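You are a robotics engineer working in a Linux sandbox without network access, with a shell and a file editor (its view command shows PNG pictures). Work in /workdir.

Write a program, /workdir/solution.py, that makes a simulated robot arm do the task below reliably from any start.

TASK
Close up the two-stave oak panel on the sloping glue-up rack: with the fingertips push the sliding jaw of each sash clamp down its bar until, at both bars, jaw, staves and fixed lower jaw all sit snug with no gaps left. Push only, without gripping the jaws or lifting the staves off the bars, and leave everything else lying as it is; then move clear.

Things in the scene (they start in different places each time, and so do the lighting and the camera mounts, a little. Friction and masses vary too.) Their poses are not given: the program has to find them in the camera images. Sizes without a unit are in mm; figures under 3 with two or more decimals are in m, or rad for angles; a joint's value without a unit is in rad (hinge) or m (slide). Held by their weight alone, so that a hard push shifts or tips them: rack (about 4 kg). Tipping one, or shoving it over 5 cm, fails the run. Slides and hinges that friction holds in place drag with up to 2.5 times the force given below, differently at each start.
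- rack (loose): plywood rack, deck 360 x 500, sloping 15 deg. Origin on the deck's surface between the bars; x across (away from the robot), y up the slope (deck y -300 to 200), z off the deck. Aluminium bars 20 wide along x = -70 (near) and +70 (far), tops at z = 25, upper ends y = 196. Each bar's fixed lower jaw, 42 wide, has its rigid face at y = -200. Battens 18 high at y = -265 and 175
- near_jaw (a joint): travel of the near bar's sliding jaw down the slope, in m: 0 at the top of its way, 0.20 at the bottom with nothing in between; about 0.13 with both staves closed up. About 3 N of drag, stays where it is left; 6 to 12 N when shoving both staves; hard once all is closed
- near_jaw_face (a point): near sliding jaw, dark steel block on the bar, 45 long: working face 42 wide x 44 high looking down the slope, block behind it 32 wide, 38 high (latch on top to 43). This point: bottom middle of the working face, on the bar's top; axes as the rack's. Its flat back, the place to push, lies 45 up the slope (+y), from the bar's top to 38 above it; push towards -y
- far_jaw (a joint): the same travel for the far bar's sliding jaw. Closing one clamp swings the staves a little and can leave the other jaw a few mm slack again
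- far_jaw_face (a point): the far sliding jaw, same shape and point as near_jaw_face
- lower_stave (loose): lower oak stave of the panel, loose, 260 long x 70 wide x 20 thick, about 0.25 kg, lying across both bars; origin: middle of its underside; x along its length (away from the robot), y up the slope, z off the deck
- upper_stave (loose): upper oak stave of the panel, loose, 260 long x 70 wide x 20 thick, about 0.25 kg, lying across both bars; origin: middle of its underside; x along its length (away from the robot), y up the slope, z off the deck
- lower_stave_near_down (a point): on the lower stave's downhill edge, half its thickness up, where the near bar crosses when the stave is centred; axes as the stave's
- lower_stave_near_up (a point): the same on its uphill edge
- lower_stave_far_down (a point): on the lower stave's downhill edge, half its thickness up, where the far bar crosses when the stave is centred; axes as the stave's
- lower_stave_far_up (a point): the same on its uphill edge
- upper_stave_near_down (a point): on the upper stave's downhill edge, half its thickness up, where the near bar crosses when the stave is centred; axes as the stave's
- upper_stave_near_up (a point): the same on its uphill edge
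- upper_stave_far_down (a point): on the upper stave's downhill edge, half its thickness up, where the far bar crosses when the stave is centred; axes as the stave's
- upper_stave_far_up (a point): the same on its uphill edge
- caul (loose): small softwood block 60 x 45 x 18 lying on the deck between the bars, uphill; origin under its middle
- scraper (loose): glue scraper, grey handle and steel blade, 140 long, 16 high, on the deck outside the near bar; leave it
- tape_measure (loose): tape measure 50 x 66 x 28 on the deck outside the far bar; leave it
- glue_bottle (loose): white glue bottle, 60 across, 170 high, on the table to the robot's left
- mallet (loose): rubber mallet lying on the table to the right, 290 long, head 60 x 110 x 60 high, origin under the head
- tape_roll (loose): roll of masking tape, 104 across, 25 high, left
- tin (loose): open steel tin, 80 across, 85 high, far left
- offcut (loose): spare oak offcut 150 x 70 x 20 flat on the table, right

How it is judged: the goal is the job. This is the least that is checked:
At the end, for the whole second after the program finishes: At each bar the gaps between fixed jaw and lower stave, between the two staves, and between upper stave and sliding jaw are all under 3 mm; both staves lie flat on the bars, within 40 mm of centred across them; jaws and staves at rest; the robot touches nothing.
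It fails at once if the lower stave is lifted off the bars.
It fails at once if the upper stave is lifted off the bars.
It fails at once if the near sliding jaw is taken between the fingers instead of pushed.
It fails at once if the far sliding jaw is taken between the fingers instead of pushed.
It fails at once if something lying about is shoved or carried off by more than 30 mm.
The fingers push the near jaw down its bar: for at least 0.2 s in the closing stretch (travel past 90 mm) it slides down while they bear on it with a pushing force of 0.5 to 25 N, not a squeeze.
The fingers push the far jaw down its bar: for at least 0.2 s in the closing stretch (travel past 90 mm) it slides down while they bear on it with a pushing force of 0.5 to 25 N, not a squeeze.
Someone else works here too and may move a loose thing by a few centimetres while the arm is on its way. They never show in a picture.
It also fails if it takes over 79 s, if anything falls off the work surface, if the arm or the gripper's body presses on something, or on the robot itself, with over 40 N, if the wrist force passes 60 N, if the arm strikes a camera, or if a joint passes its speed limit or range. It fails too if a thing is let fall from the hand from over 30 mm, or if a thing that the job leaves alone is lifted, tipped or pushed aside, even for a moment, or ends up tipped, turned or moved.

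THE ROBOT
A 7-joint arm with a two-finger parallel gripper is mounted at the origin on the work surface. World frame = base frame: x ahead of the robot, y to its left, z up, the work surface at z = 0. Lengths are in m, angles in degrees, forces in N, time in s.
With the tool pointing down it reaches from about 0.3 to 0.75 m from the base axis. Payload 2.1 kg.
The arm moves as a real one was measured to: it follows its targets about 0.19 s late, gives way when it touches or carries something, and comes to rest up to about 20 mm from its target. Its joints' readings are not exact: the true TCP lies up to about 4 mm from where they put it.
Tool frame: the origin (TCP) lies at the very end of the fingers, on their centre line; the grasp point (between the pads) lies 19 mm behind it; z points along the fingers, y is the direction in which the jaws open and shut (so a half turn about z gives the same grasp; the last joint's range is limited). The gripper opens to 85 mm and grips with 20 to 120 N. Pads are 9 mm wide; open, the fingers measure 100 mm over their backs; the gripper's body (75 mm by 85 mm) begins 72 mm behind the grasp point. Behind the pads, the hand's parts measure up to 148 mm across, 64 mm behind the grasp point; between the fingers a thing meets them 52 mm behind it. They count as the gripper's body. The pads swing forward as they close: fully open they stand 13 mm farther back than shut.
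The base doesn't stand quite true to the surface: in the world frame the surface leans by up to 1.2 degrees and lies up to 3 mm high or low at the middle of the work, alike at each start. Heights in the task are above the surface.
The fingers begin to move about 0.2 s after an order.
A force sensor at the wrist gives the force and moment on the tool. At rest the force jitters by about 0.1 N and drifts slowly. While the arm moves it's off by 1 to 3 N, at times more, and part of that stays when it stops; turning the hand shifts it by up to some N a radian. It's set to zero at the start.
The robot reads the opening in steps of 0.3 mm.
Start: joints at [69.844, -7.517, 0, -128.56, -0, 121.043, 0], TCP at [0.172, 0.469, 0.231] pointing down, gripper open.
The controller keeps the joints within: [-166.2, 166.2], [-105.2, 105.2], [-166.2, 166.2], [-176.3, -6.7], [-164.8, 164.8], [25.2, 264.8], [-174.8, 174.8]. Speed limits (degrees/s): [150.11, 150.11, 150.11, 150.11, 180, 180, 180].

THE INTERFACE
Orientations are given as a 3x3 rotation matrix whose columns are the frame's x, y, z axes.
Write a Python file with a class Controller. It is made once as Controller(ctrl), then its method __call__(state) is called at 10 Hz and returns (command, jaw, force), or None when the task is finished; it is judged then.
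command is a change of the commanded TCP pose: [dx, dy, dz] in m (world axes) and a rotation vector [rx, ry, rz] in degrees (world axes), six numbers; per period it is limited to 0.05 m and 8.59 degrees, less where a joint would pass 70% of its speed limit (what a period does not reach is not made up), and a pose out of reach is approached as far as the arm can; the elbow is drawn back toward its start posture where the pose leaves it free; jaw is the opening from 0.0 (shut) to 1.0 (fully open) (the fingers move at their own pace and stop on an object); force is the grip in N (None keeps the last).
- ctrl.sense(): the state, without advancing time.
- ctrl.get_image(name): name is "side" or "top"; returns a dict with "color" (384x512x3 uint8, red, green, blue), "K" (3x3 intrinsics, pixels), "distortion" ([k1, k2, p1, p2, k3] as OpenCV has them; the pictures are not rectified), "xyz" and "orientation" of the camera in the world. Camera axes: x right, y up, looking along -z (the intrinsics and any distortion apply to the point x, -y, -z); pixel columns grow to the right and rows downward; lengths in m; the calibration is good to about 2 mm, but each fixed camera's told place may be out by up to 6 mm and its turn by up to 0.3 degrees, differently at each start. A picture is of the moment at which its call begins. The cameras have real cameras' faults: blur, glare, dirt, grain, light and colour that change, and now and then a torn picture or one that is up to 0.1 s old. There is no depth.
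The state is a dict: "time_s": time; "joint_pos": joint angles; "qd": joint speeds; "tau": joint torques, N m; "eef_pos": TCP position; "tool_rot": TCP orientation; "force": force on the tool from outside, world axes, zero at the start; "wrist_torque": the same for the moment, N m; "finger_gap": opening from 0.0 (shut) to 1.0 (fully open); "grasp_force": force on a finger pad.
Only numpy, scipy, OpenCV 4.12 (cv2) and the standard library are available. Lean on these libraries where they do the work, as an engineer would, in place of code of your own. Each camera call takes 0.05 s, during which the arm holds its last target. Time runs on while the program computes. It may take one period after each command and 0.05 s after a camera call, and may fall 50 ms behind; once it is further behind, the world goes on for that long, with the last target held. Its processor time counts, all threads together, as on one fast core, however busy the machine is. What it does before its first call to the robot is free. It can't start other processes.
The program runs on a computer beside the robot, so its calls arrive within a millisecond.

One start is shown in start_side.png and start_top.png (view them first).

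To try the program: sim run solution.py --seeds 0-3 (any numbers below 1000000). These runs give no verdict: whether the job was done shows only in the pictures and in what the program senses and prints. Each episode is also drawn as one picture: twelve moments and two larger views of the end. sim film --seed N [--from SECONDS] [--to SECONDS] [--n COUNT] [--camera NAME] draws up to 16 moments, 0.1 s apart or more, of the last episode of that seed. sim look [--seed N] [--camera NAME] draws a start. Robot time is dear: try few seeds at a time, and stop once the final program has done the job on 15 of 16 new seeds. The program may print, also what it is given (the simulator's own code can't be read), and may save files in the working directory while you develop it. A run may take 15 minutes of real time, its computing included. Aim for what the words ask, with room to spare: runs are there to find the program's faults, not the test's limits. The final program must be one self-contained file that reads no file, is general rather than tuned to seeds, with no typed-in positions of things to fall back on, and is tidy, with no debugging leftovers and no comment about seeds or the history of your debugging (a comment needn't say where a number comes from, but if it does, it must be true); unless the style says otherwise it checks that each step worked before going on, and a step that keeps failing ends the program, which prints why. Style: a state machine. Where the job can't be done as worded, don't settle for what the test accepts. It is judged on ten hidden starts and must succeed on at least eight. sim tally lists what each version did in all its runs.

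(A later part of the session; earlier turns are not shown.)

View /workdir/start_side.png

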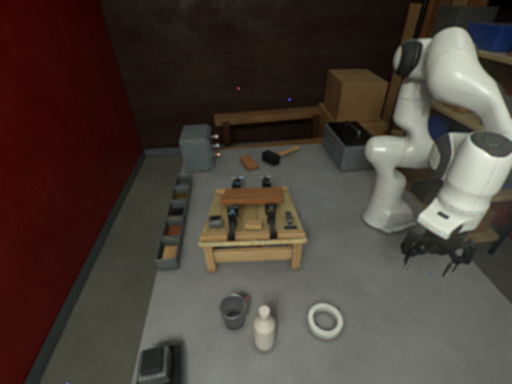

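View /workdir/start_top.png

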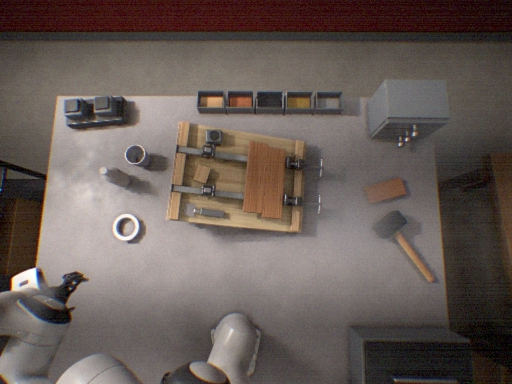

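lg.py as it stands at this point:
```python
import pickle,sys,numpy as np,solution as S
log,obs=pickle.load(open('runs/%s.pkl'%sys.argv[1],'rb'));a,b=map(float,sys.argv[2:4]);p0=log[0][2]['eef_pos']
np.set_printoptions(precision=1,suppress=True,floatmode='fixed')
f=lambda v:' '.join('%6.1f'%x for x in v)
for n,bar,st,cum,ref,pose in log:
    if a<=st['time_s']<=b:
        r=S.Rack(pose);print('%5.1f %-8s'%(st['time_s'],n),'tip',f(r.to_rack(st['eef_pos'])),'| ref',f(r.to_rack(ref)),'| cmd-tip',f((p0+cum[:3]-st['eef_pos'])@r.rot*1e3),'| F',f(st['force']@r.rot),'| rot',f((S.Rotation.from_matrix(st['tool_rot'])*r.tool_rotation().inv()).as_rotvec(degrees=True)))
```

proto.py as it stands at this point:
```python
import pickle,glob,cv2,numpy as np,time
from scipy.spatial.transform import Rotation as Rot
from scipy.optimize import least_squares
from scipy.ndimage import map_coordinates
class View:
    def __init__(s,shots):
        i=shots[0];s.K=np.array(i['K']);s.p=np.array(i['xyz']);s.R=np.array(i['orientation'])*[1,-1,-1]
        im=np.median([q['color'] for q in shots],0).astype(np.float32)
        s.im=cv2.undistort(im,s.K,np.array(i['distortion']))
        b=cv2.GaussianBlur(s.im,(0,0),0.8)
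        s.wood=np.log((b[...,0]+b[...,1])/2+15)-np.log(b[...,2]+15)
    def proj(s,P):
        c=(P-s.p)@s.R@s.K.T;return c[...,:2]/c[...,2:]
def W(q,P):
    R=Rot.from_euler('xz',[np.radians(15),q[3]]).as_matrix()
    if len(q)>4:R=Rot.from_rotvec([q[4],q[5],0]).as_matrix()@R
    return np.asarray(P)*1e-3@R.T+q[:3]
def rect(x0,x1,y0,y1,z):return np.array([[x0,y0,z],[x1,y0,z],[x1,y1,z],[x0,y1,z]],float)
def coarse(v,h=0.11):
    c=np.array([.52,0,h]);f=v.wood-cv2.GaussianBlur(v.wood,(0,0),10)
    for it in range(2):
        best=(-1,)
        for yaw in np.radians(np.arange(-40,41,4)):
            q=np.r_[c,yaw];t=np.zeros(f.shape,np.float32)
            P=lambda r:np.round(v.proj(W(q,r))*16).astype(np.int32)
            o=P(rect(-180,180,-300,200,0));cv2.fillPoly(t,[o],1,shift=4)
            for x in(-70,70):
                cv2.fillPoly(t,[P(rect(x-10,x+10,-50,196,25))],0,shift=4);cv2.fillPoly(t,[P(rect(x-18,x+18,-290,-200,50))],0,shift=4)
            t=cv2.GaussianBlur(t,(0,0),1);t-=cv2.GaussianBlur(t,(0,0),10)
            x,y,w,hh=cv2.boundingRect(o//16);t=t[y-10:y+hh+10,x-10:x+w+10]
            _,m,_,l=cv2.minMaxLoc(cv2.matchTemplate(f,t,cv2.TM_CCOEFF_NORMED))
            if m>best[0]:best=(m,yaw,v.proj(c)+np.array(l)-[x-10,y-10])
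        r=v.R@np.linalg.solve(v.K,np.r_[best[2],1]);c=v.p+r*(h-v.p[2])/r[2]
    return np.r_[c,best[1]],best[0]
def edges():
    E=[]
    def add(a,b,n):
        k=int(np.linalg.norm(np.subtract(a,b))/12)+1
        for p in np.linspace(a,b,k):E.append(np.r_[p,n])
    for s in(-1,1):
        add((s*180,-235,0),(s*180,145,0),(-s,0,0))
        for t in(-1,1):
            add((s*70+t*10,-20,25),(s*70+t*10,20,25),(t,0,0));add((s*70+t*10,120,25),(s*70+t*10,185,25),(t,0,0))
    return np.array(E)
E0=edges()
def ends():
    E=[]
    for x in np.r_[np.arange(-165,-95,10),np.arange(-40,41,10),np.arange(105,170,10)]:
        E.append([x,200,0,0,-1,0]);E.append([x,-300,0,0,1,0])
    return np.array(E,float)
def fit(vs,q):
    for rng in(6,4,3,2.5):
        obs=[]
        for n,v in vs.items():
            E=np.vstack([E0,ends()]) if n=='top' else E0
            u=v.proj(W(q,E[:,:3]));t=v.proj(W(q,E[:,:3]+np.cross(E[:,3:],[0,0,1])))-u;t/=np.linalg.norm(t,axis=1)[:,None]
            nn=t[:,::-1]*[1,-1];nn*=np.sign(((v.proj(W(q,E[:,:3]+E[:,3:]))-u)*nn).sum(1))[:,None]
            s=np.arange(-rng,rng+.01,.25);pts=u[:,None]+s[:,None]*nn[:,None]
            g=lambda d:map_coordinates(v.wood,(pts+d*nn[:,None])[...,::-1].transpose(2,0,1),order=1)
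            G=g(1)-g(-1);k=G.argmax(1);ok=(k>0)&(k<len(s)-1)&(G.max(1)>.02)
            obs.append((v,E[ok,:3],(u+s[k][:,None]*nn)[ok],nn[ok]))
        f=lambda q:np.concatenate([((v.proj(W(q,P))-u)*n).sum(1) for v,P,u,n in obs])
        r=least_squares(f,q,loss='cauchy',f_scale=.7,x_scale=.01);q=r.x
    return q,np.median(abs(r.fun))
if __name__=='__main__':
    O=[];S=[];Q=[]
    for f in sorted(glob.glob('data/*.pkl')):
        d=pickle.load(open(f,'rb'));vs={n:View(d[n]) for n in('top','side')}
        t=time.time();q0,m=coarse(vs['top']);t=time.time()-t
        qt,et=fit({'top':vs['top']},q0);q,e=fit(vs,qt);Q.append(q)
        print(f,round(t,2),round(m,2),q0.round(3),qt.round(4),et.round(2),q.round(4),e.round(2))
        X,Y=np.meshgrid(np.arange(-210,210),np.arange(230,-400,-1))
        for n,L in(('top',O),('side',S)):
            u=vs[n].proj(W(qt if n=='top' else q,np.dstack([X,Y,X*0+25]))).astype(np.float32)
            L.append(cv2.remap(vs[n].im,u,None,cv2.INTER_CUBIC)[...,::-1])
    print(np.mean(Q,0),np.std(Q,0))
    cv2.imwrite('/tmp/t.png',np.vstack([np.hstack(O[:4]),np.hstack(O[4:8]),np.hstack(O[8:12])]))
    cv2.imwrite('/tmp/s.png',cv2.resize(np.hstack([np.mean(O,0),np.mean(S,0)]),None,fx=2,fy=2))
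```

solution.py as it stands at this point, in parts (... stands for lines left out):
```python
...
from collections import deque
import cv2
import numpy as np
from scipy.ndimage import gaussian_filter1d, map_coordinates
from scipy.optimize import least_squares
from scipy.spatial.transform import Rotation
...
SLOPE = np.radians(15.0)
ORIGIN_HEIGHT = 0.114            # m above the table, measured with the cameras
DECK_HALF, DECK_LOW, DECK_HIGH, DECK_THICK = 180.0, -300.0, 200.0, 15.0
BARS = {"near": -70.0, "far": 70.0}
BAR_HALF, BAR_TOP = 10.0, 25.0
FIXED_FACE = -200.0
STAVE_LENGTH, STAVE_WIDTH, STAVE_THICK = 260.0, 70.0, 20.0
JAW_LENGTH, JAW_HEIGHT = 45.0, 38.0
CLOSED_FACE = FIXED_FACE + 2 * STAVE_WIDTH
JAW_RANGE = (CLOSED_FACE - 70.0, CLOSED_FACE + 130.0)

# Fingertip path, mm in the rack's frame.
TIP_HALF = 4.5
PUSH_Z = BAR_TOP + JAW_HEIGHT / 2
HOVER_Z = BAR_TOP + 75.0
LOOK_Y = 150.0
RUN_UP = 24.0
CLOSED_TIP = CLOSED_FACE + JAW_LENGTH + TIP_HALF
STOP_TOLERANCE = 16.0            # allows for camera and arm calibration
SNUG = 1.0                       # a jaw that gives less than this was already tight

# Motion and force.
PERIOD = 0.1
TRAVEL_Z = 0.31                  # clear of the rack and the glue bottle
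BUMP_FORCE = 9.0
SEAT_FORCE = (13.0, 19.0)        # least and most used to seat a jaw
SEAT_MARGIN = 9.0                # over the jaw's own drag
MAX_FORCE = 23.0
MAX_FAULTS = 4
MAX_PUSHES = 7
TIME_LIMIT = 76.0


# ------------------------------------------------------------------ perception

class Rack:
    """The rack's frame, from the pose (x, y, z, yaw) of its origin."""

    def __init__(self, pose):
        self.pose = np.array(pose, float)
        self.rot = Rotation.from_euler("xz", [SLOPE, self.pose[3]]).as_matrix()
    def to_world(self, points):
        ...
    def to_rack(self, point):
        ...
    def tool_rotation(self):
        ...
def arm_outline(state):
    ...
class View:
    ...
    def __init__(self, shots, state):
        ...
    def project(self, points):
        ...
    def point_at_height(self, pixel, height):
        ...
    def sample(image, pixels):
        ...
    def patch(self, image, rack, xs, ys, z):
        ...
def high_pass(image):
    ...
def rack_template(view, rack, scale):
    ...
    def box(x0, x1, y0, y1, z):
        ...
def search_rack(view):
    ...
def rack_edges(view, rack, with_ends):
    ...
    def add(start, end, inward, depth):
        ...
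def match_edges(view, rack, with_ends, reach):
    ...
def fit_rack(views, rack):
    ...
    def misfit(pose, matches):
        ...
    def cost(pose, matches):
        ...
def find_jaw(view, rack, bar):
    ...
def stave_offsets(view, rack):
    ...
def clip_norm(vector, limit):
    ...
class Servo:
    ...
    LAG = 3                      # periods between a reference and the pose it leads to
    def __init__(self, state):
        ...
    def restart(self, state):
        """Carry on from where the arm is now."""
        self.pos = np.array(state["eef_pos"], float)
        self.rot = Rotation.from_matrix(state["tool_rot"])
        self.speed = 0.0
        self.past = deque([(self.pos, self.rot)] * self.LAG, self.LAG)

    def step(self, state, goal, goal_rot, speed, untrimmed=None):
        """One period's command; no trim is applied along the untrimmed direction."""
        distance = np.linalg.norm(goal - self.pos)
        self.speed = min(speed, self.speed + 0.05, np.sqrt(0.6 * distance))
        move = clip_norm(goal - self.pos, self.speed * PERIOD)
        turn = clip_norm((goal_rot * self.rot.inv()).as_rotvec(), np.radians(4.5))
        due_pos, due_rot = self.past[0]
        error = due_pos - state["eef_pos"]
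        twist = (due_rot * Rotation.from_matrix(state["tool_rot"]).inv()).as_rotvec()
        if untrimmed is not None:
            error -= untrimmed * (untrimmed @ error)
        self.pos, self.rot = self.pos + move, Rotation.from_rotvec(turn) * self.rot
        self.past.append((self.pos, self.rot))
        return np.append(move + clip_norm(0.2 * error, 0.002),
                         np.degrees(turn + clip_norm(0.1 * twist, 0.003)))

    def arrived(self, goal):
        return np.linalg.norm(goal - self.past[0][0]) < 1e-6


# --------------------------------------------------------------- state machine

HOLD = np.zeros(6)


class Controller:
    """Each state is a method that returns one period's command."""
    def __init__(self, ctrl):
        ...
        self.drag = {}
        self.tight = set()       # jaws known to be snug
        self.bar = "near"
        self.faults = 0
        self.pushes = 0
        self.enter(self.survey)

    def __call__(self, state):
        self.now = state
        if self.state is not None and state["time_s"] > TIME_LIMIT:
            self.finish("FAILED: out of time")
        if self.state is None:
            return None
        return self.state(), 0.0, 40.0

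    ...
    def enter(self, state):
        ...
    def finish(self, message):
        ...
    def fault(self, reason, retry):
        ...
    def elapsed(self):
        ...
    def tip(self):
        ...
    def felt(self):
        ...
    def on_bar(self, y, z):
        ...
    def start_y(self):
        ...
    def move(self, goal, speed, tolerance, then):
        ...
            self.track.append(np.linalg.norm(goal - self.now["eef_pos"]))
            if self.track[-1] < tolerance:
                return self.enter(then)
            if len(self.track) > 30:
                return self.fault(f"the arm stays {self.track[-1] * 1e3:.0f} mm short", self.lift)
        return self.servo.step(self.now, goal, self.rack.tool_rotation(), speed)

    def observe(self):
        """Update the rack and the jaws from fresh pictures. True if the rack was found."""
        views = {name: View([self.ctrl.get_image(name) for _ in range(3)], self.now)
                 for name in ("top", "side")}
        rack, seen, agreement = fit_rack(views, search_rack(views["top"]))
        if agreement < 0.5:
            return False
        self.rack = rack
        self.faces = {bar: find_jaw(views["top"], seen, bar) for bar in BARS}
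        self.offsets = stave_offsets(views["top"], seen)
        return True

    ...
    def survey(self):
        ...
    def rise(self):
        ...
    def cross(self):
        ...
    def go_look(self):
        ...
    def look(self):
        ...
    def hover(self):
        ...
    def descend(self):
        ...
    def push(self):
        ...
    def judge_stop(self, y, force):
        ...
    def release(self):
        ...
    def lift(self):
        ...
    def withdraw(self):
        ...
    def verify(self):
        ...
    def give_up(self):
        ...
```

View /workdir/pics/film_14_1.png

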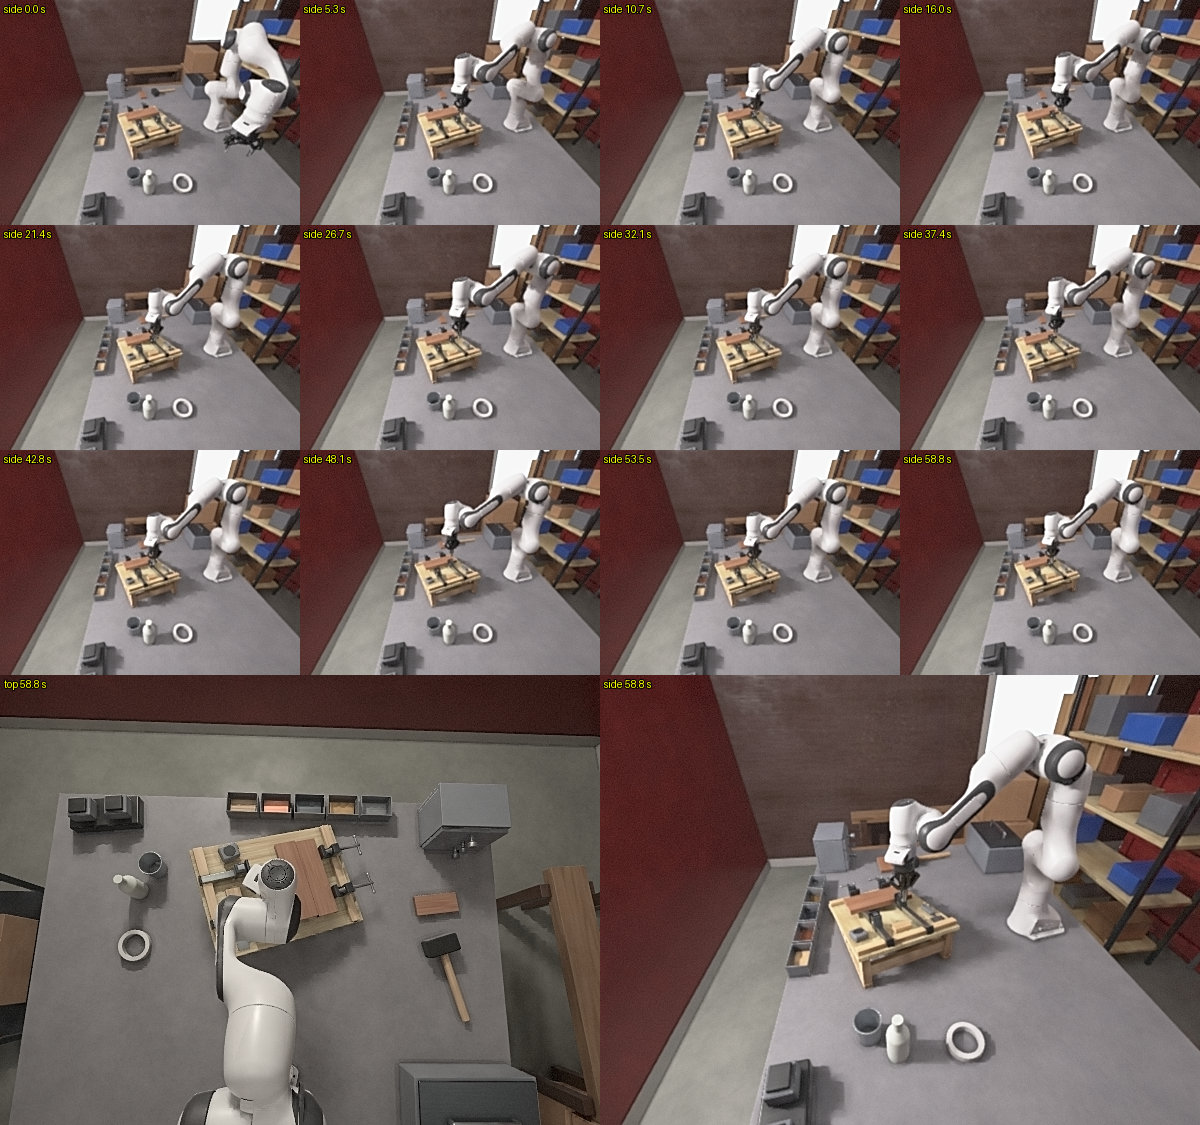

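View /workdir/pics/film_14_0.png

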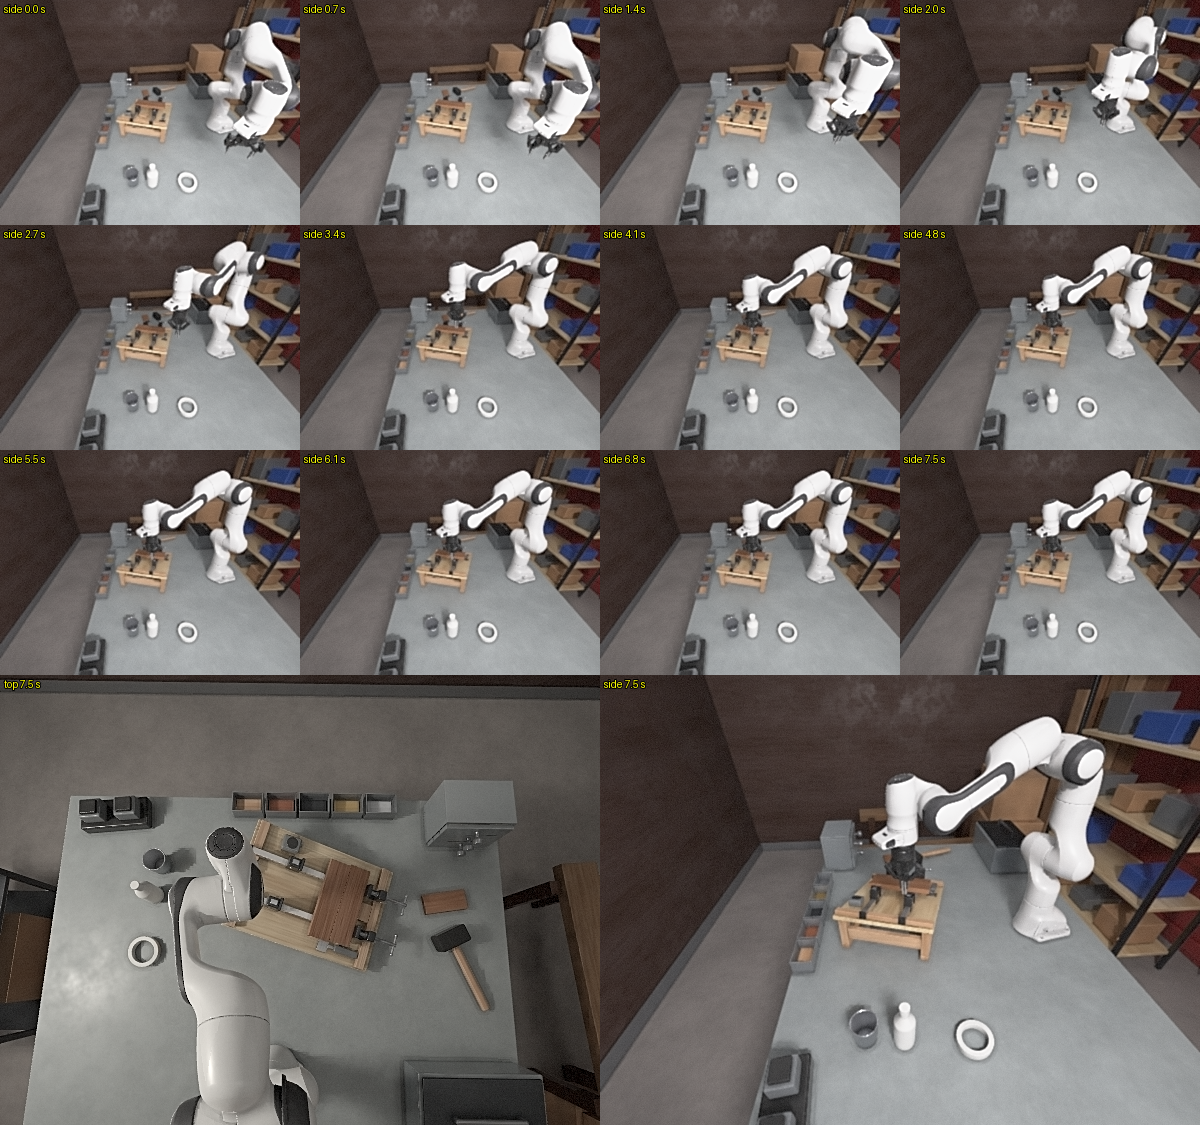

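```bash
cd /workdir; cat > ob.py <<'E'
import pickle,sys,numpy as np,cv2,solution as S
rows=[]
for k in sys.argv[1:]:
    log,obs=pickle.load(open('runs/%s.pkl'%k,'rb'));O=[]
    for st,shots,pose in obs[:7]:
        v={n:S.View([i for m,i in shots if m==n],st) for n in('top','side')}
        r,seen,a=S.fit_rack(v,S.search_rack(v['top']));t=v['top']
        sh=[i for m,i in shots if m=='top'];im=cv2.undistort(np.median([i['color'] for i in sh],0).astype(np.float32),t.K,np.array(sh[0]['distortion']))
        xs=np.arange(-200,200,1.5);ys=np.arange(220,-320,-1.5)
        p=np.dstack([t.patch(im[...,c],seen,xs,ys,45) for c in(2,1,0)]);m=t.patch(t.clear,seen,xs,ys,45)<.5;p[m,0]*=.6
        p=p.clip(0,255).astype(np.uint8).copy();cv2.putText(p,'%s %.1f a%.2f'%(k,st['time_s'],a),(5,14),0,.5,(0,0,255));O.append(p)
    rows.append(np.hstack(O+[O[0]*0]*(7-len(O))))
cv2.imwrite('/tmp/t.png',np.vstack(rows))
E
python3 ob.py 320378 319815; sim film --seed 0 --from 0 --to 4.5 --n 16 --camera top
```

View /tmp/t.png

```text
picture: /workdir/pics/part_0_0.png
```

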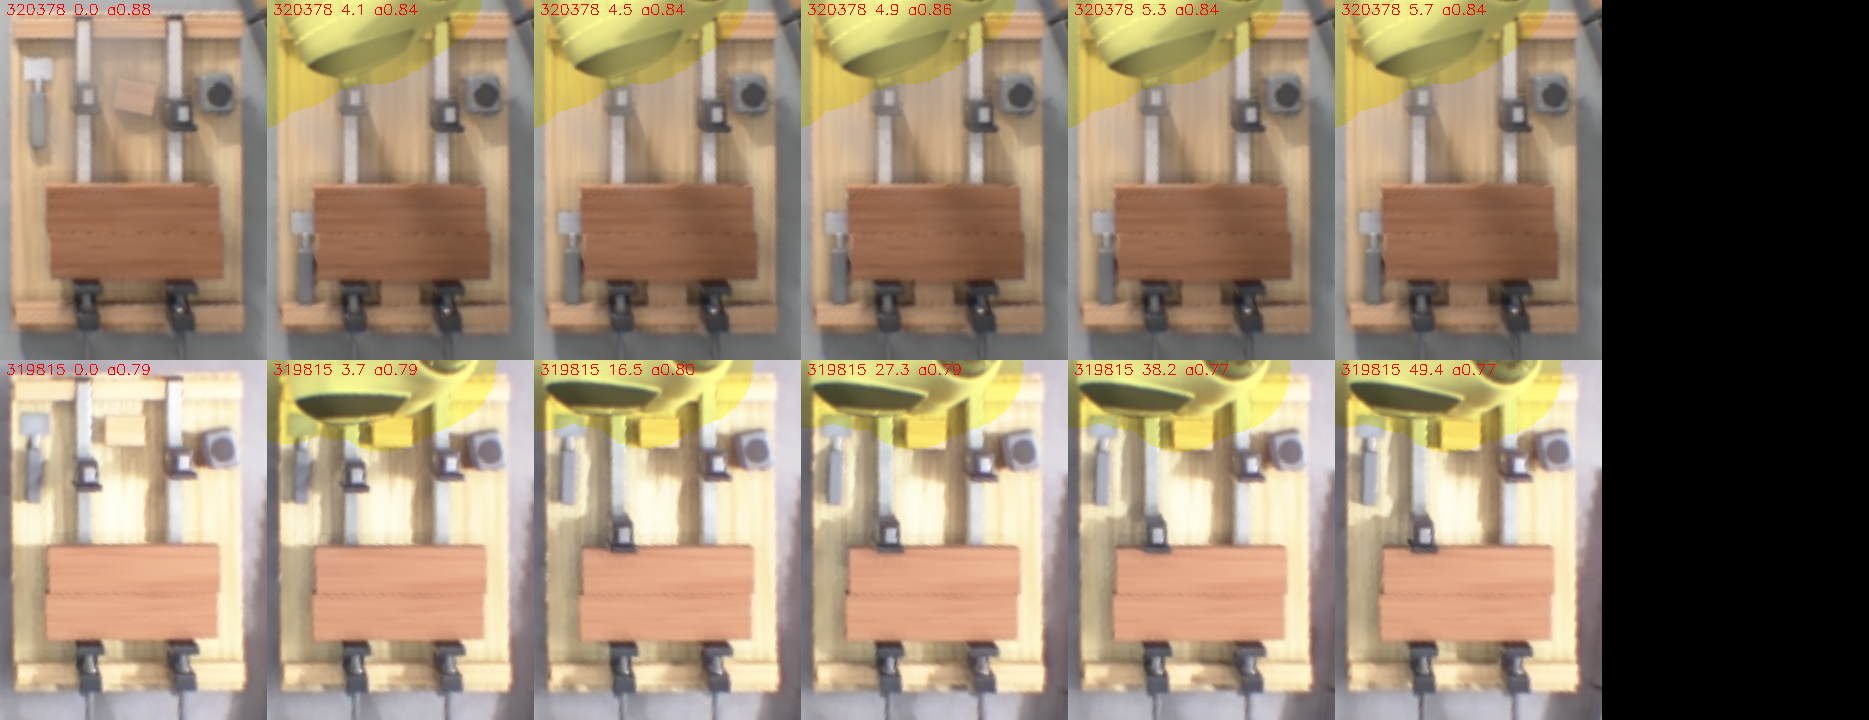

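View /workdir/pics/part_0_0.png

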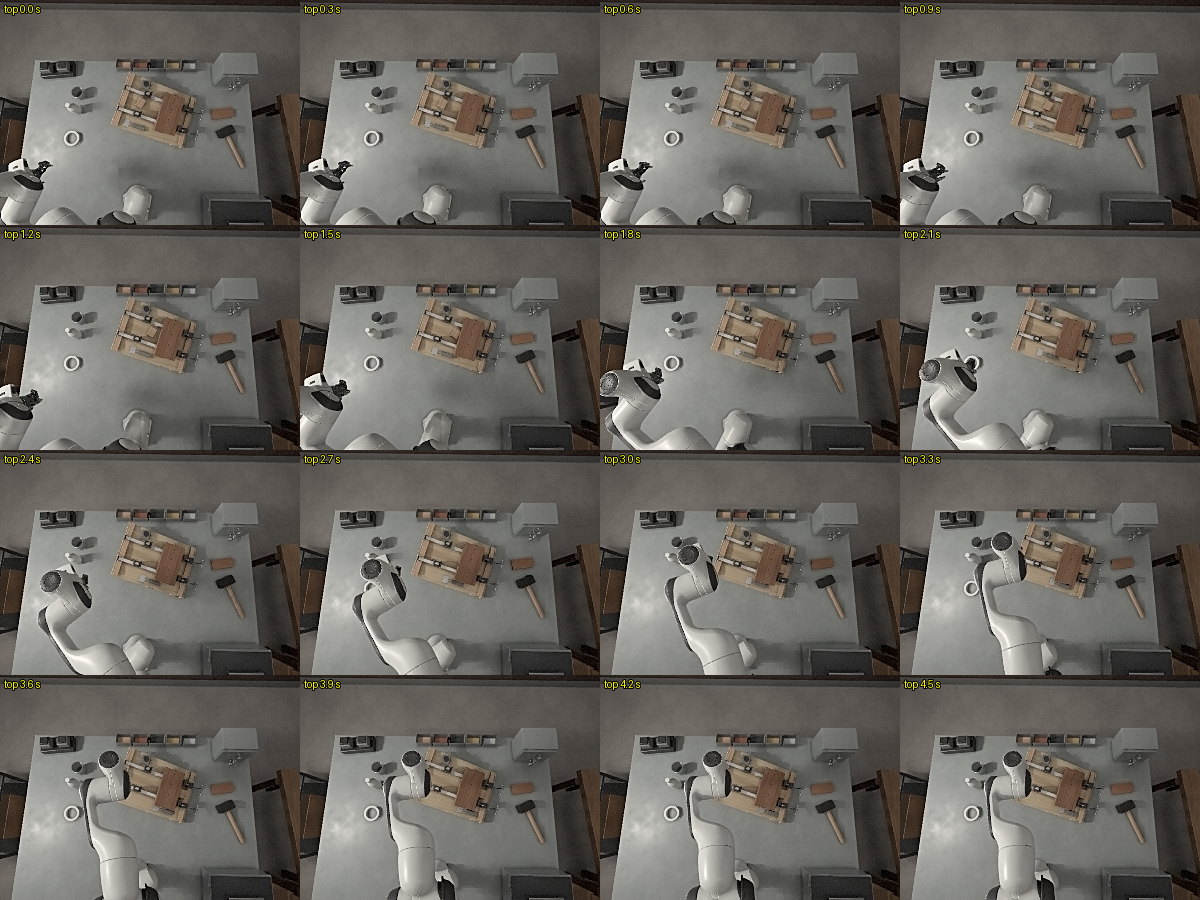

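```bash
cd /workdir; cat > /tmp/edit.py <<'E'
s=open('solution.py').read()
a=s.index('# Fingertip path');b=s.index('# ------------------------------------------------------------------ perception')
s=s[:a]+'''# Fingertip path, mm in the rack's frame.
TIP_HALF = 4.5
PUSH_Z = BAR_TOP + JAW_HEIGHT / 2
HOVER_Z = BAR_TOP + 75.0
LOOK_Y = 200.0                   # from here the top camera sees both jaws past the arm
RUN_UP = 22.0                    # exceeds the camera's and the arm's errors together
SNUG = 1.2                       # a jaw that gives less than this was already tight
SIGHT_ERROR = 3.5                # in a jaw's place on its bar, as the camera reads it
MAX_OFF_CENTRE = 40.0

# Forces, N. The rack can start to slide at little over 10 N.
TOUCH_FORCE = 1.6
SEAT_MARGIN = 3.5                # over the force that keeps the jaw sliding
BUMP_FORCE = 7.0
MAX_FORCE = 19.0

PERIOD = 0.1
TRAVEL_Z = 0.31                  # m, clear of the rack and the glue bottle
MAX_FAULTS = 4
MAX_PUSHES = 5                   # before the camera is asked
TIME_LIMIT = 72.0


'''+s[b:]
s=s.replace('''    def step(self, state, goal, goal_rot, speed, untrimmed=None):
        """One period's command; no trim is applied along the untrimmed direction."""''','''    def step(self, state, goal, goal_rot, speed, along=None, play=0.0):
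        """One period's command. Errors along `along` or within `play` are left alone."""''')
s=s.replace('''        if untrimmed is not None:
            error -= untrimmed * (untrimmed @ error)
''','''        if along is not None:
            error -= along * (along @ error)
        error -= clip_norm(error, play)
''')
a=s.index('# --------------------------------------------------------------- state machine')
s=s[:a]+'''class Stroke:
    """Reads one push from the fingertips' y and the force against them."""

    def __init__(self, start, slack, drag):
        self.start = start
        self.slack = slack       # way left to the closed position, by the camera
        self.drag = drag         # force that keeps the jaw sliding; None until felt
        self.touch = None        # y at which the fingers met the jaw
        self.ys, self.forces, self.sliding = [], [], []

    def update(self, y, force):
        self.ys.append(y)
        self.forces.append(force)
        if len(self.ys) < 3:
            return
        if min(self.forces[-2:]) > TOUCH_FORCE and self.touch is None:
            self.touch = self.ys[-2]
        elif max(self.forces[-3:]) < TOUCH_FORCE / 2 and self.travel() < 10:
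            self.touch = None
        if self.travel() > 3 and self.remaining() > SIGHT_ERROR and self.ys[-2] - y > 0.6:
            self.sliding.append(force)
            self.drag = np.median(self.sliding[-7:])

    def travel(self):
        return 0.0 if self.touch is None else self.touch - self.ys[-1]

    def remaining(self):
        return self.slack - self.travel()

    def missed(self):
        return self.touch is None and self.start - self.ys[-1] > 2 * RUN_UP

    def seated(self):
        """At the expected place, not advancing, and pressed harder than it drags."""
        if self.touch is None or len(self.ys) < 5 or self.ys[-5] - self.ys[-1] > 0.5:
            return False
        drag = 7.5 if self.drag is None else self.drag
        return self.remaining() < SIGHT_ERROR and self.forces[-1] > drag + SEAT_MARGIN

    def overran(self):
        """Past where the jaw must stop, so it is the rack that is moving."""
        return self.remaining() < -SIGHT_ERROR - 2

    def speed(self):
        if self.touch is None:
            return 0.02
        return 0.035 if self.remaining() > 25 else 0.011


# --------------------------------------------------------------- state machine

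HOLD = np.zeros(6)


class Controller:
    """Each state is a method that returns one period's command."""

    def __init__(self, ctrl):
        self.ctrl = ctrl
        self.now = ctrl.sense()
        self.forces = deque([self.now["force"]], 4)
        self.servo = Servo(self.now)
        self.rack = None
        self.faces = {}          # y of each jaw's face, as last known
        self.seen = set()        # jaws made out in the latest pictures
        self.offsets = None
        self.drag = {}
        self.tight = set()       # jaws felt to be snug
        self.bar = "near"
        self.stroke = None
        self.pushes = 0
        self.faults = 0
        self.failure = None
        self.enter(self.survey)

    def __call__(self, state):
        self.now = state
        self.forces.append(state["force"])
        if self.state is None:
            return None
        if state["time_s"] > TIME_LIMIT and not self.failure and self.state != self.verify:
            self.failure = "out of time"
            self.enter(self.release if self.state in (self.push, self.release) else self.lift)
        return self.state(), 0.0, 40.0

    # Helpers.

    def enter(self, state):
        self.state = state
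        self.entered = self.now["time_s"]
        self.entry_pos = np.array(self.now["eef_pos"])
        self.rest_force = np.mean(self.forces, axis=0)
        return HOLD

    def finish(self):
        print(f"FAILED: {self.failure}" if self.failure else "Done: both clamps are snug.")
        return self.enter(None)

    def note(self, text):
        print(f"{self.now['time_s']:.1f} s: {text}")

    def fault(self, reason, retry):
        """Go on from `retry`; after too many faults the states lead out to the end."""
        self.note(reason)
        self.faults += 1
        if self.faults > MAX_FAULTS:
            self.failure = reason
            if self.rack is None or self.state in (self.withdraw, self.verify):
                return self.finish()
            if retry != self.release:
                retry = self.lift
        return self.enter(retry)

    def elapsed(self):
        return self.now["time_s"] - self.entered

    def tip(self):
        return self.rack.to_rack(self.now["eef_pos"])

    def felt(self):
        """Force on the tool since the state began, in the rack's axes."""
        return (self.now["force"] - self.rest_force) @ self.rack.rot

    def on_bar(self, y, z):
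        return self.rack.to_world([BARS[self.bar], y, z])

    def start_y(self):
        return self.faces[self.bar] + JAW_LENGTH + TIP_HALF + RUN_UP

    def move(self, goal, speed, tolerance, then):
        """Head for the goal and enter the next state once the arm is there."""
        error = np.linalg.norm(goal - self.now["eef_pos"])
        if self.servo.arrived(goal) and error < tolerance:
            return self.enter(then)
        if self.elapsed() > 6:
            return self.fault(f"the arm stays {error * 1e3:.0f} mm from its goal", self.lift)
        return self.servo.step(self.now, goal, self.rack.tool_rotation(), speed)

    def slide(self, direction, speed, play):
        """Move up (+1) or down (-1) the slope, parallel to the bar."""
        uphill = self.rack.rot[:, 1]
        return self.servo.step(self.now, self.servo.pos + 0.02 * direction * uphill,
                               self.servo.rot, speed, uphill, play)

    def sight(self):
        """Fresh pictures and the rack in them: (top view, rack, rack as the top view has it)."""
        views = {name: View([self.ctrl.get_image(name) for _ in range(3)], self.now)
                 for name in ("top", "side")}
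        rack, in_top, agreement = fit_rack(views, search_rack(views["top"]))
        return (views["top"], rack, in_top) if agreement > 0.5 else (None, None, None)

    def observe(self):
        """Update the rack, the jaws and the staves. True if the rack was found."""
        view, rack, in_top = self.sight()
        if rack is None:
            return False
        self.rack = rack
        faces = {bar: find_jaw(view, in_top, bar) for bar in BARS}
        self.seen = {bar for bar in BARS if faces[bar] is not None}
        self.faces.update({bar: faces[bar] for bar in self.seen})
        self.offsets = stave_offsets(view, in_top)
        return True

    # States.

    def survey(self):
        if not self.observe():
            return self.fault("the rack can't be found", self.survey)
        return self.enter(self.rise)

    def rise(self):
        if self.now["eef_pos"][2] > TRAVEL_Z - 0.05:
            self.enter(self.cross)
        elif self.elapsed() > 4:
            return self.fault("the arm does not rise", self.rise)
        goal = np.append(self.servo.pos[:2], TRAVEL_Z)
        return self.servo.step(self.now, goal, self.servo.rot, 0.2)

    def cross(self):
        goal = np.append(self.on_bar(LOOK_Y, HOVER_Z)[:2], TRAVEL_Z)
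        if np.linalg.norm(goal - self.servo.pos) < 0.03:
            self.enter(self.go_look)
        return self.servo.step(self.now, goal, self.rack.tool_rotation(), 0.25)

    def go_look(self):
        return self.move(self.on_bar(LOOK_Y, HOVER_Z), 0.25, 0.01, self.look)

    def look(self):
        """Find everything afresh from the head of the bar, as it may have been moved."""
        if not self.observe():
            return self.fault("the rack can't be found", self.look)
        if self.bar not in self.faces:
            return self.fault(f"the {self.bar} jaw can't be found", self.look)
        return self.enter(self.hover)

    def hover(self):
        return self.move(self.on_bar(self.start_y(), HOVER_Z), 0.2, 0.006, self.confirm)

    def confirm(self):
        """Last check before going down that the rack is still where it was."""
        _, rack, _ = self.sight()
        if rack is not None:
            shift = rack.to_rack(self.on_bar(self.start_y(), 0))[:2] - [BARS[self.bar], self.start_y()]
            if np.linalg.norm(shift) > 9:
                return self.fault("the rack has been moved", self.go_look)
        return self.enter(self.descend)

    def descend(self):
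        if np.linalg.norm(self.felt()) > BUMP_FORCE:
            return self.fault(f"bumped on the way down to the {self.bar} bar", self.lift)
        return self.move(self.on_bar(self.start_y(), PUSH_Z), 0.06, 0.003, self.begin_push)

    def begin_push(self):
        slack = self.faces[self.bar] - CLOSED_FACE
        self.stroke = Stroke(self.tip()[1], slack, self.drag.get(self.bar))
        return self.enter(self.push)

    def push(self):
        """Slide the jaw down its bar until it is seated."""
        x, y, z = self.tip()
        stroke, force = self.stroke, self.felt()
        stroke.update(y, force[1])
        hard = np.linalg.norm(force) > MAX_FORCE
        if stroke.seated() or stroke.overran() or (hard and stroke.remaining() < 2 * SIGHT_ERROR):
            return self.end_push()
        if hard:
            trouble = f"the {self.bar} jaw sticks {stroke.remaining():.0f} mm short"
        elif stroke.missed():
            trouble = f"the fingers missed the {self.bar} jaw"
        elif abs(x - BARS[self.bar]) > 12 or abs(z - PUSH_Z) > 12 or self.elapsed() > 15:
            trouble = f"the push along the {self.bar} bar went astray"
        else:
            return self.slide(-1, stroke.speed(), 0.0 if stroke.touch is None else 0.004)
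        self.faces[self.bar] -= stroke.travel()
        return self.fault(trouble, self.release)

    def end_push(self):
        """A jaw that moved may have left the other one slack."""
        stroke = self.stroke
        self.note(f"{self.bar} jaw stopped after {stroke.travel():.1f} mm "
                  f"({stroke.slack:.0f} expected) at {stroke.forces[-1]:.1f} N"
                  + ("; the rack gave way" if stroke.overran() else ""))
        self.pushes += 1
        self.faces[self.bar] = CLOSED_FACE
        self.drag[self.bar] = stroke.drag
        if stroke.travel() > SNUG:
            self.tight.clear()
        self.tight.add(self.bar)
        return self.enter(self.release)

    def release(self):
        """Back straight off the jaw before rising."""
        if self.tip()[1] - self.rack.to_rack(self.entry_pos)[1] > 5 or self.elapsed() > 2.5:
            return self.enter(self.lift)
        return self.slide(+1, 0.05, 0.004)

    def lift(self):
        x, y, z = self.rack.to_rack(self.servo.pos)
        if self.tip()[2] < HOVER_Z - 15:
            if self.elapsed() > 3:
                self.failure = "the hand can't be lifted off the rack"
                return self.finish()
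            goal = self.rack.to_world([x, y, max(z, HOVER_Z + 10)])
            return self.servo.step(self.now, goal, self.servo.rot, 0.12)
        loose = [bar for bar in BARS if bar not in self.tight]
        if self.failure or not loose or self.pushes >= MAX_PUSHES:
            return self.enter(self.withdraw)
        if self.bar not in loose:
            self.bar = loose[0]
        return self.enter(self.go_look)

    def withdraw(self):
        clear = self.rack.to_world([BARS["near"], DECK_HIGH + 60, 0])
        return self.move(np.append(clear[:2], TRAVEL_Z + 0.03), 0.25, 0.015, self.verify)

    def verify(self):
        """Check by camera that both jaws are home and the staves centred."""
        if self.failure:
            return self.finish()
        if not self.observe() or len(self.seen) < len(BARS):
            return self.fault("the clamps can't be made out", self.verify)
        gaps = {bar: face - CLOSED_FACE for bar, face in self.faces.items()}
        self.note(f"jaws {gaps['near']:.0f} and {gaps['far']:.0f} mm from closed, staves "
                  f"{self.offsets[0]:.0f} and {self.offsets[1]:.0f} mm off centre")
        self.bar = max(gaps, key=gaps.get)
        if gaps[self.bar] > SIGHT_ERROR:
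            self.tight.discard(self.bar)
            return self.fault(f"the {self.bar} clamp still looks open", self.go_look)
        if max(np.abs(self.offsets)) > MAX_OFF_CENTRE:
            self.failure = "the clamps are closed, but a stave lies off centre"
        return self.finish()
'''
open('solution.py','w').write(s)
d=open('devtail.py').read()
a=d.index('    def observe');b=d.index('    def __call__')
d=d[:a]+'''    def sight(s):
        s.ctrl.shots=[];r=super().sight()
        s.obs.append((s.now,s.ctrl.shots,r[1] and r[1].pose))
        print('  obs %.1f'%s.now['time_s'],s.state.__name__,r[1] and r[1].pose.round(4),r[1] and [str(find_jaw(r[0],r[2],b)) for b in BARS])
        return r
    def end_push(s):
        k=s.stroke;print('  touch-exp %.1f drag %.1f'%(k.touch-(k.slack+CLOSED_FACE+49.5),k.drag or -1),s.felt().round(1),s.tip().round(1))
        return super().end_push()
'''+d[b:]
open('devtail.py','w').write(d)
E
python3 /tmp/edit.py; cat solution.py devtail.py > dev.py; time sim run dev.py --seeds 0-3
```

```text
seed 0: ran (63.09 s, 0.19 s of it while the program computed)
  peaks (forces smoothed over 0.04 s; joint_speed as a share of its limit): {'wrist_N': 18.03, 'joint_speed': 0.36}
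  printed:
      obs 0.0 survey [ 0.5651 -0.0717  0.1139 -0.2939] ['51.0', '27.0']
      obs 4.2 look [ 0.5653 -0.071   0.114  -0.2938] ['51.0', '26.0']
      obs 5.7 confirm [ 0.5658 -0.0709  0.1138 -0.2958] ['None', '26.0']
      touch-exp -3.5 drag 4.8 [ 0.1  8.5 -0.7] [-68.6 -13.9  42.8]
    14.2 s: near jaw stopped after 110.9 mm (111 expected) at 8.5 N
      obs 17.5 look [ 0.5647 -0.0712  0.1191 -0.2933] ['-104.0', '25.0']
      obs 19.1 confirm [ 0.5657 -0.0697  0.1143 -0.296 ] ['-105.0', 'None']
      touch-exp -3.5 drag 3.0 [ 0.8  6.9 -0.8] [ 71.6 -14.9  43. ]
    27.4 s: far jaw stopped after 85.9 mm (85 expected) at 6.9 N
      obs 30.6 look [ 0.5652 -0.0709  0.1138 -0.293 ] ['-91.0', '-60.0']
      obs 32.9 confirm [ 0.5657 -0.0716  0.1129 -0.291 ] ['None', 'None']
    34.1 s: bumped on the way down to the near bar
      obs 36.8 look [ 0.5651 -0.071   0.1139 -0.2932] ['-91.0', '-60.0']
      obs 39.0 confirm [ 0.566  -0.0716  0.1127 -0.2906] ['None', 'None']
    40.2 s: bumped on the way down to the near bar
      obs 42.9 look [ 0.5652 -0.0708  0.1139 -0.2929] ['-92.0', '-60.0']
      obs 45.0 confirm [ 0.5652 -0.0718  0.1135 -0.2914] ['None', 'None']
    46.4 s: bumped on the way down to the near bar
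      obs 49.0 look [ 0.5652 -0.0709  0.1139 -0.2933] ['-92.0', '-60.0']
      obs 51.3 confirm [ 0.5658 -0.0716  0.1128 -0.2909] ['None', 'None']
    52.6 s: bumped on the way down to the near bar
      obs 55.2 look [ 0.5652 -0.0707  0.1139 -0.2931] ['-92.0', '-60.0']
      obs 57.4 confirm [ 0.5662 -0.0715  0.1125 -0.2912] ['None', 'None']
    58.7 s: bumped on the way down to the near bar
    FAILED: bumped on the way down to the near bar
      key 320378
seed 1: ran (43.06 s, 0.06 s of it while the program computed)
  peaks (forces smoothed over 0.04 s; joint_speed as a share of its limit): {'wrist_N': 11.38, 'joint_speed': 0.39}
  printed:
      obs 0.0 survey [0.5573 0.0575 0.1161 0.2613] ['28.0', '47.0']
      obs 3.6 look [0.5569 0.0576 0.1166 0.2632] ['28.0', '46.0']
      obs 5.2 confirm [0.5562 0.0578 0.1166 0.2643] ['-130.0', 'None']
      touch-exp -10.3 drag 3.8 [-0.9  7.6  4. ] [-69.6 -21.   44.5]
    13.1 s: near jaw stopped after 88.3 mm (88 expected) at 7.6 N
      obs 16.5 look [0.5561 0.0591 0.1181 0.2648] ['-62.0', '44.0']
      obs 18.0 confirm [0.5558 0.0591 0.1177 0.2658] ['-62.0', 'None']
      touch-exp -11.3 drag 5.9 [-2.2  9.9  3.9] [ 70.5 -23.   44.8]
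    27.7 s: far jaw stopped after 105.2 mm (104 expected) at 9.9 N
      obs 31.4 look [0.5564 0.058  0.1152 0.2639] ['-60.0', '-59.0']
      obs 33.4 confirm [0.5576 0.0575 0.1153 0.2636] ['None', '-141.0']
      touch-exp -10.5 drag 3.8 [-0.7  7.5  1.2] [-72.2 -21.2  43. ]
    37.9 s: near jaw stopped after 0.2 mm (0 expected) at 7.5 N
      obs 41.4 verify [0.5575 0.0574 0.1159 0.2614] ['-60.0', '-58.0']
    41.4 s: jaws 0 and 2 mm from closed, staves -5 and -2 mm off centre
    Done: both clamps are snug.
      key 319815
seed 2: ran (45.33 s, 0.23 s of it while the program computed)
  peaks (forces smoothed over 0.04 s; joint_speed as a share of its limit): {'wrist_N': 10.68, 'joint_speed': 0.33}
  printed:
      obs 0.0 survey [ 0.5458 -0.0658  0.117  -0.2494] ['35.0', '53.0']
      obs 4.2 look [ 0.5458 -0.0666  0.1166 -0.2472] ['36.0', '54.0']
      obs 5.7 confirm [ 0.5457 -0.0671  0.1163 -0.2476] ['None', 'None']
      touch-exp -3.7 drag 6.0 [-1.3 10.4  1.6] [-68.  -19.9  43.3]
    14.6 s: near jaw stopped after 101.6 mm (96 expected) at 10.4 N; the rack gave way
      obs 18.0 look [ 0.5436 -0.0729  0.1172 -0.2334] ['None', '53.0']
      obs 19.5 confirm [ 0.5437 -0.0719  0.117  -0.2323] ['None', 'None']
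      touch-exp -4.1 drag 4.7 [ 1.9  8.5 -1.8] [ 71.3 -15.3  42.8]
    28.7 s: far jaw stopped after 113.7 mm (113 expected) at 8.5 N
      obs 32.2 look [ 0.5437 -0.0737  0.116  -0.2331] ['-59.0', '-60.0']
      obs 34.2 confirm [ 0.5438 -0.0742  0.1159 -0.231 ] ['None', 'None']
      touch-exp -3.7 drag 6.0 [-2.2  9.9  2.1] [-70.  -13.6  44.3]
    38.7 s: near jaw stopped after 0.4 mm (1 expected) at 9.9 N
      obs 42.4 verify [ 0.5439 -0.0733  0.1161 -0.2348] ['None', '-60.0']
    42.4 s: the clamps can't be made out
      obs 42.8 verify [ 0.5437 -0.0741  0.1159 -0.2354] ['None', '-59.0']
    42.8 s: the clamps can't be made out
      obs 43.2 verify [ 0.5438 -0.0738  0.116  -0.2349] ['None', '-59.0']
    43.2 s: the clamps can't be made out
      obs 43.6 verify [ 0.5438 -0.0741  0.1159 -0.235 ] ['-60.0', '-59.0']
    43.6 s: jaws 0 and 1 mm from closed, staves -2 and -6 mm off centre
    Done: both clamps are snug.
      key 317628
seed 3: ran (57.59 s, 0.29 s of it while the program computed)
  peaks (forces smoothed over 0.04 s; joint_speed as a share of its limit): {'wrist_N': 18.51, 'joint_speed': 0.38}
  printed:
      obs 0.0 survey [ 0.5345 -0.0803  0.1131  0.0421] ['49.0', '34.0']
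      obs 4.0 look [ 0.5341 -0.0786  0.1141  0.0417] ['48.0', '32.0']
      obs 5.5 confirm [ 0.5337 -0.0785  0.1141  0.0463] ['None', '32.0']
      touch-exp -1.5 drag 5.1 [-0.7  8.7  3.8] [-69.2 -12.9  44.6]
    13.8 s: near jaw stopped after 108.9 mm (108 expected) at 8.7 N
      obs 17.2 look [ 0.534  -0.0769  0.115   0.0446] ['-52.0', '30.0']
      obs 18.9 confirm [ 0.5334 -0.0765  0.1154  0.0455] ['-52.0', 'None']
      touch-exp -1.4 drag 3.5 [-1.5  7.2  3.8] [ 69.3 -14.3  45.1]
    26.9 s: far jaw stopped after 92.3 mm (90 expected) at 7.2 N
      obs 30.2 look [ 0.5344 -0.0788  0.114   0.0406] ['-51.0', 'None']
      obs 32.2 confirm [ 0.5347 -0.0803  0.1127  0.0429] ['None', 'None']
      touch-exp -11.0 drag 15.0 [-4.1 16.1  7.3] [-69.2 -27.1  46.7]
    40.0 s: near jaw stopped after 14.6 mm (9 expected) at 16.1 N; the rack gave way
      obs 43.8 look [ 0.538  -0.0928  0.1149  0.064 ] ['-51.0', '-63.0']
      obs 46.0 confirm [ 0.536  -0.0932  0.1147  0.0736] ['None', 'None']
      touch-exp 1.0 drag 3.5 [-0.3  7.1  1.8] [ 68.  -12.8  43.1]
    50.5 s: far jaw stopped after 0.3 mm (-3 expected) at 7.1 N
      obs 54.2 verify [ 0.5387 -0.0958  0.114   0.062 ] ['-48.0', 'None']
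    54.2 s: the clamps can't be made out
      obs 54.6 verify [ 0.5386 -0.0957  0.1139  0.0626] ['-48.0', 'None']
    54.6 s: the clamps can't be made out
      obs 55.0 verify [ 0.5385 -0.0959  0.1138  0.0638] ['-48.0', 'None']
    55.0 s: the clamps can't be made out
      obs 55.4 verify [ 0.5385 -0.0959  0.1138  0.0635] ['-48.0', 'None']
    55.4 s: the clamps can't be made out
      obs 55.8 verify [ 0.5384 -0.0957  0.1139  0.0625] ['-48.0', 'None']
    55.8 s: the clamps can't be made out
    FAILED: the clamps can't be made out
      key 346896
seed 0 drawn, picture: /workdir/pics/film_18_0.png
seed 1 drawn, picture: /workdir/pics/film_18_1.png
seed 2 drawn, picture: /workdir/pics/film_18_2.png
seed 3 drawn, picture: /workdir/pics/film_18_3.png
4 run

real	2m8.779s
user	0m0.035s
sys	0m0.008s
```

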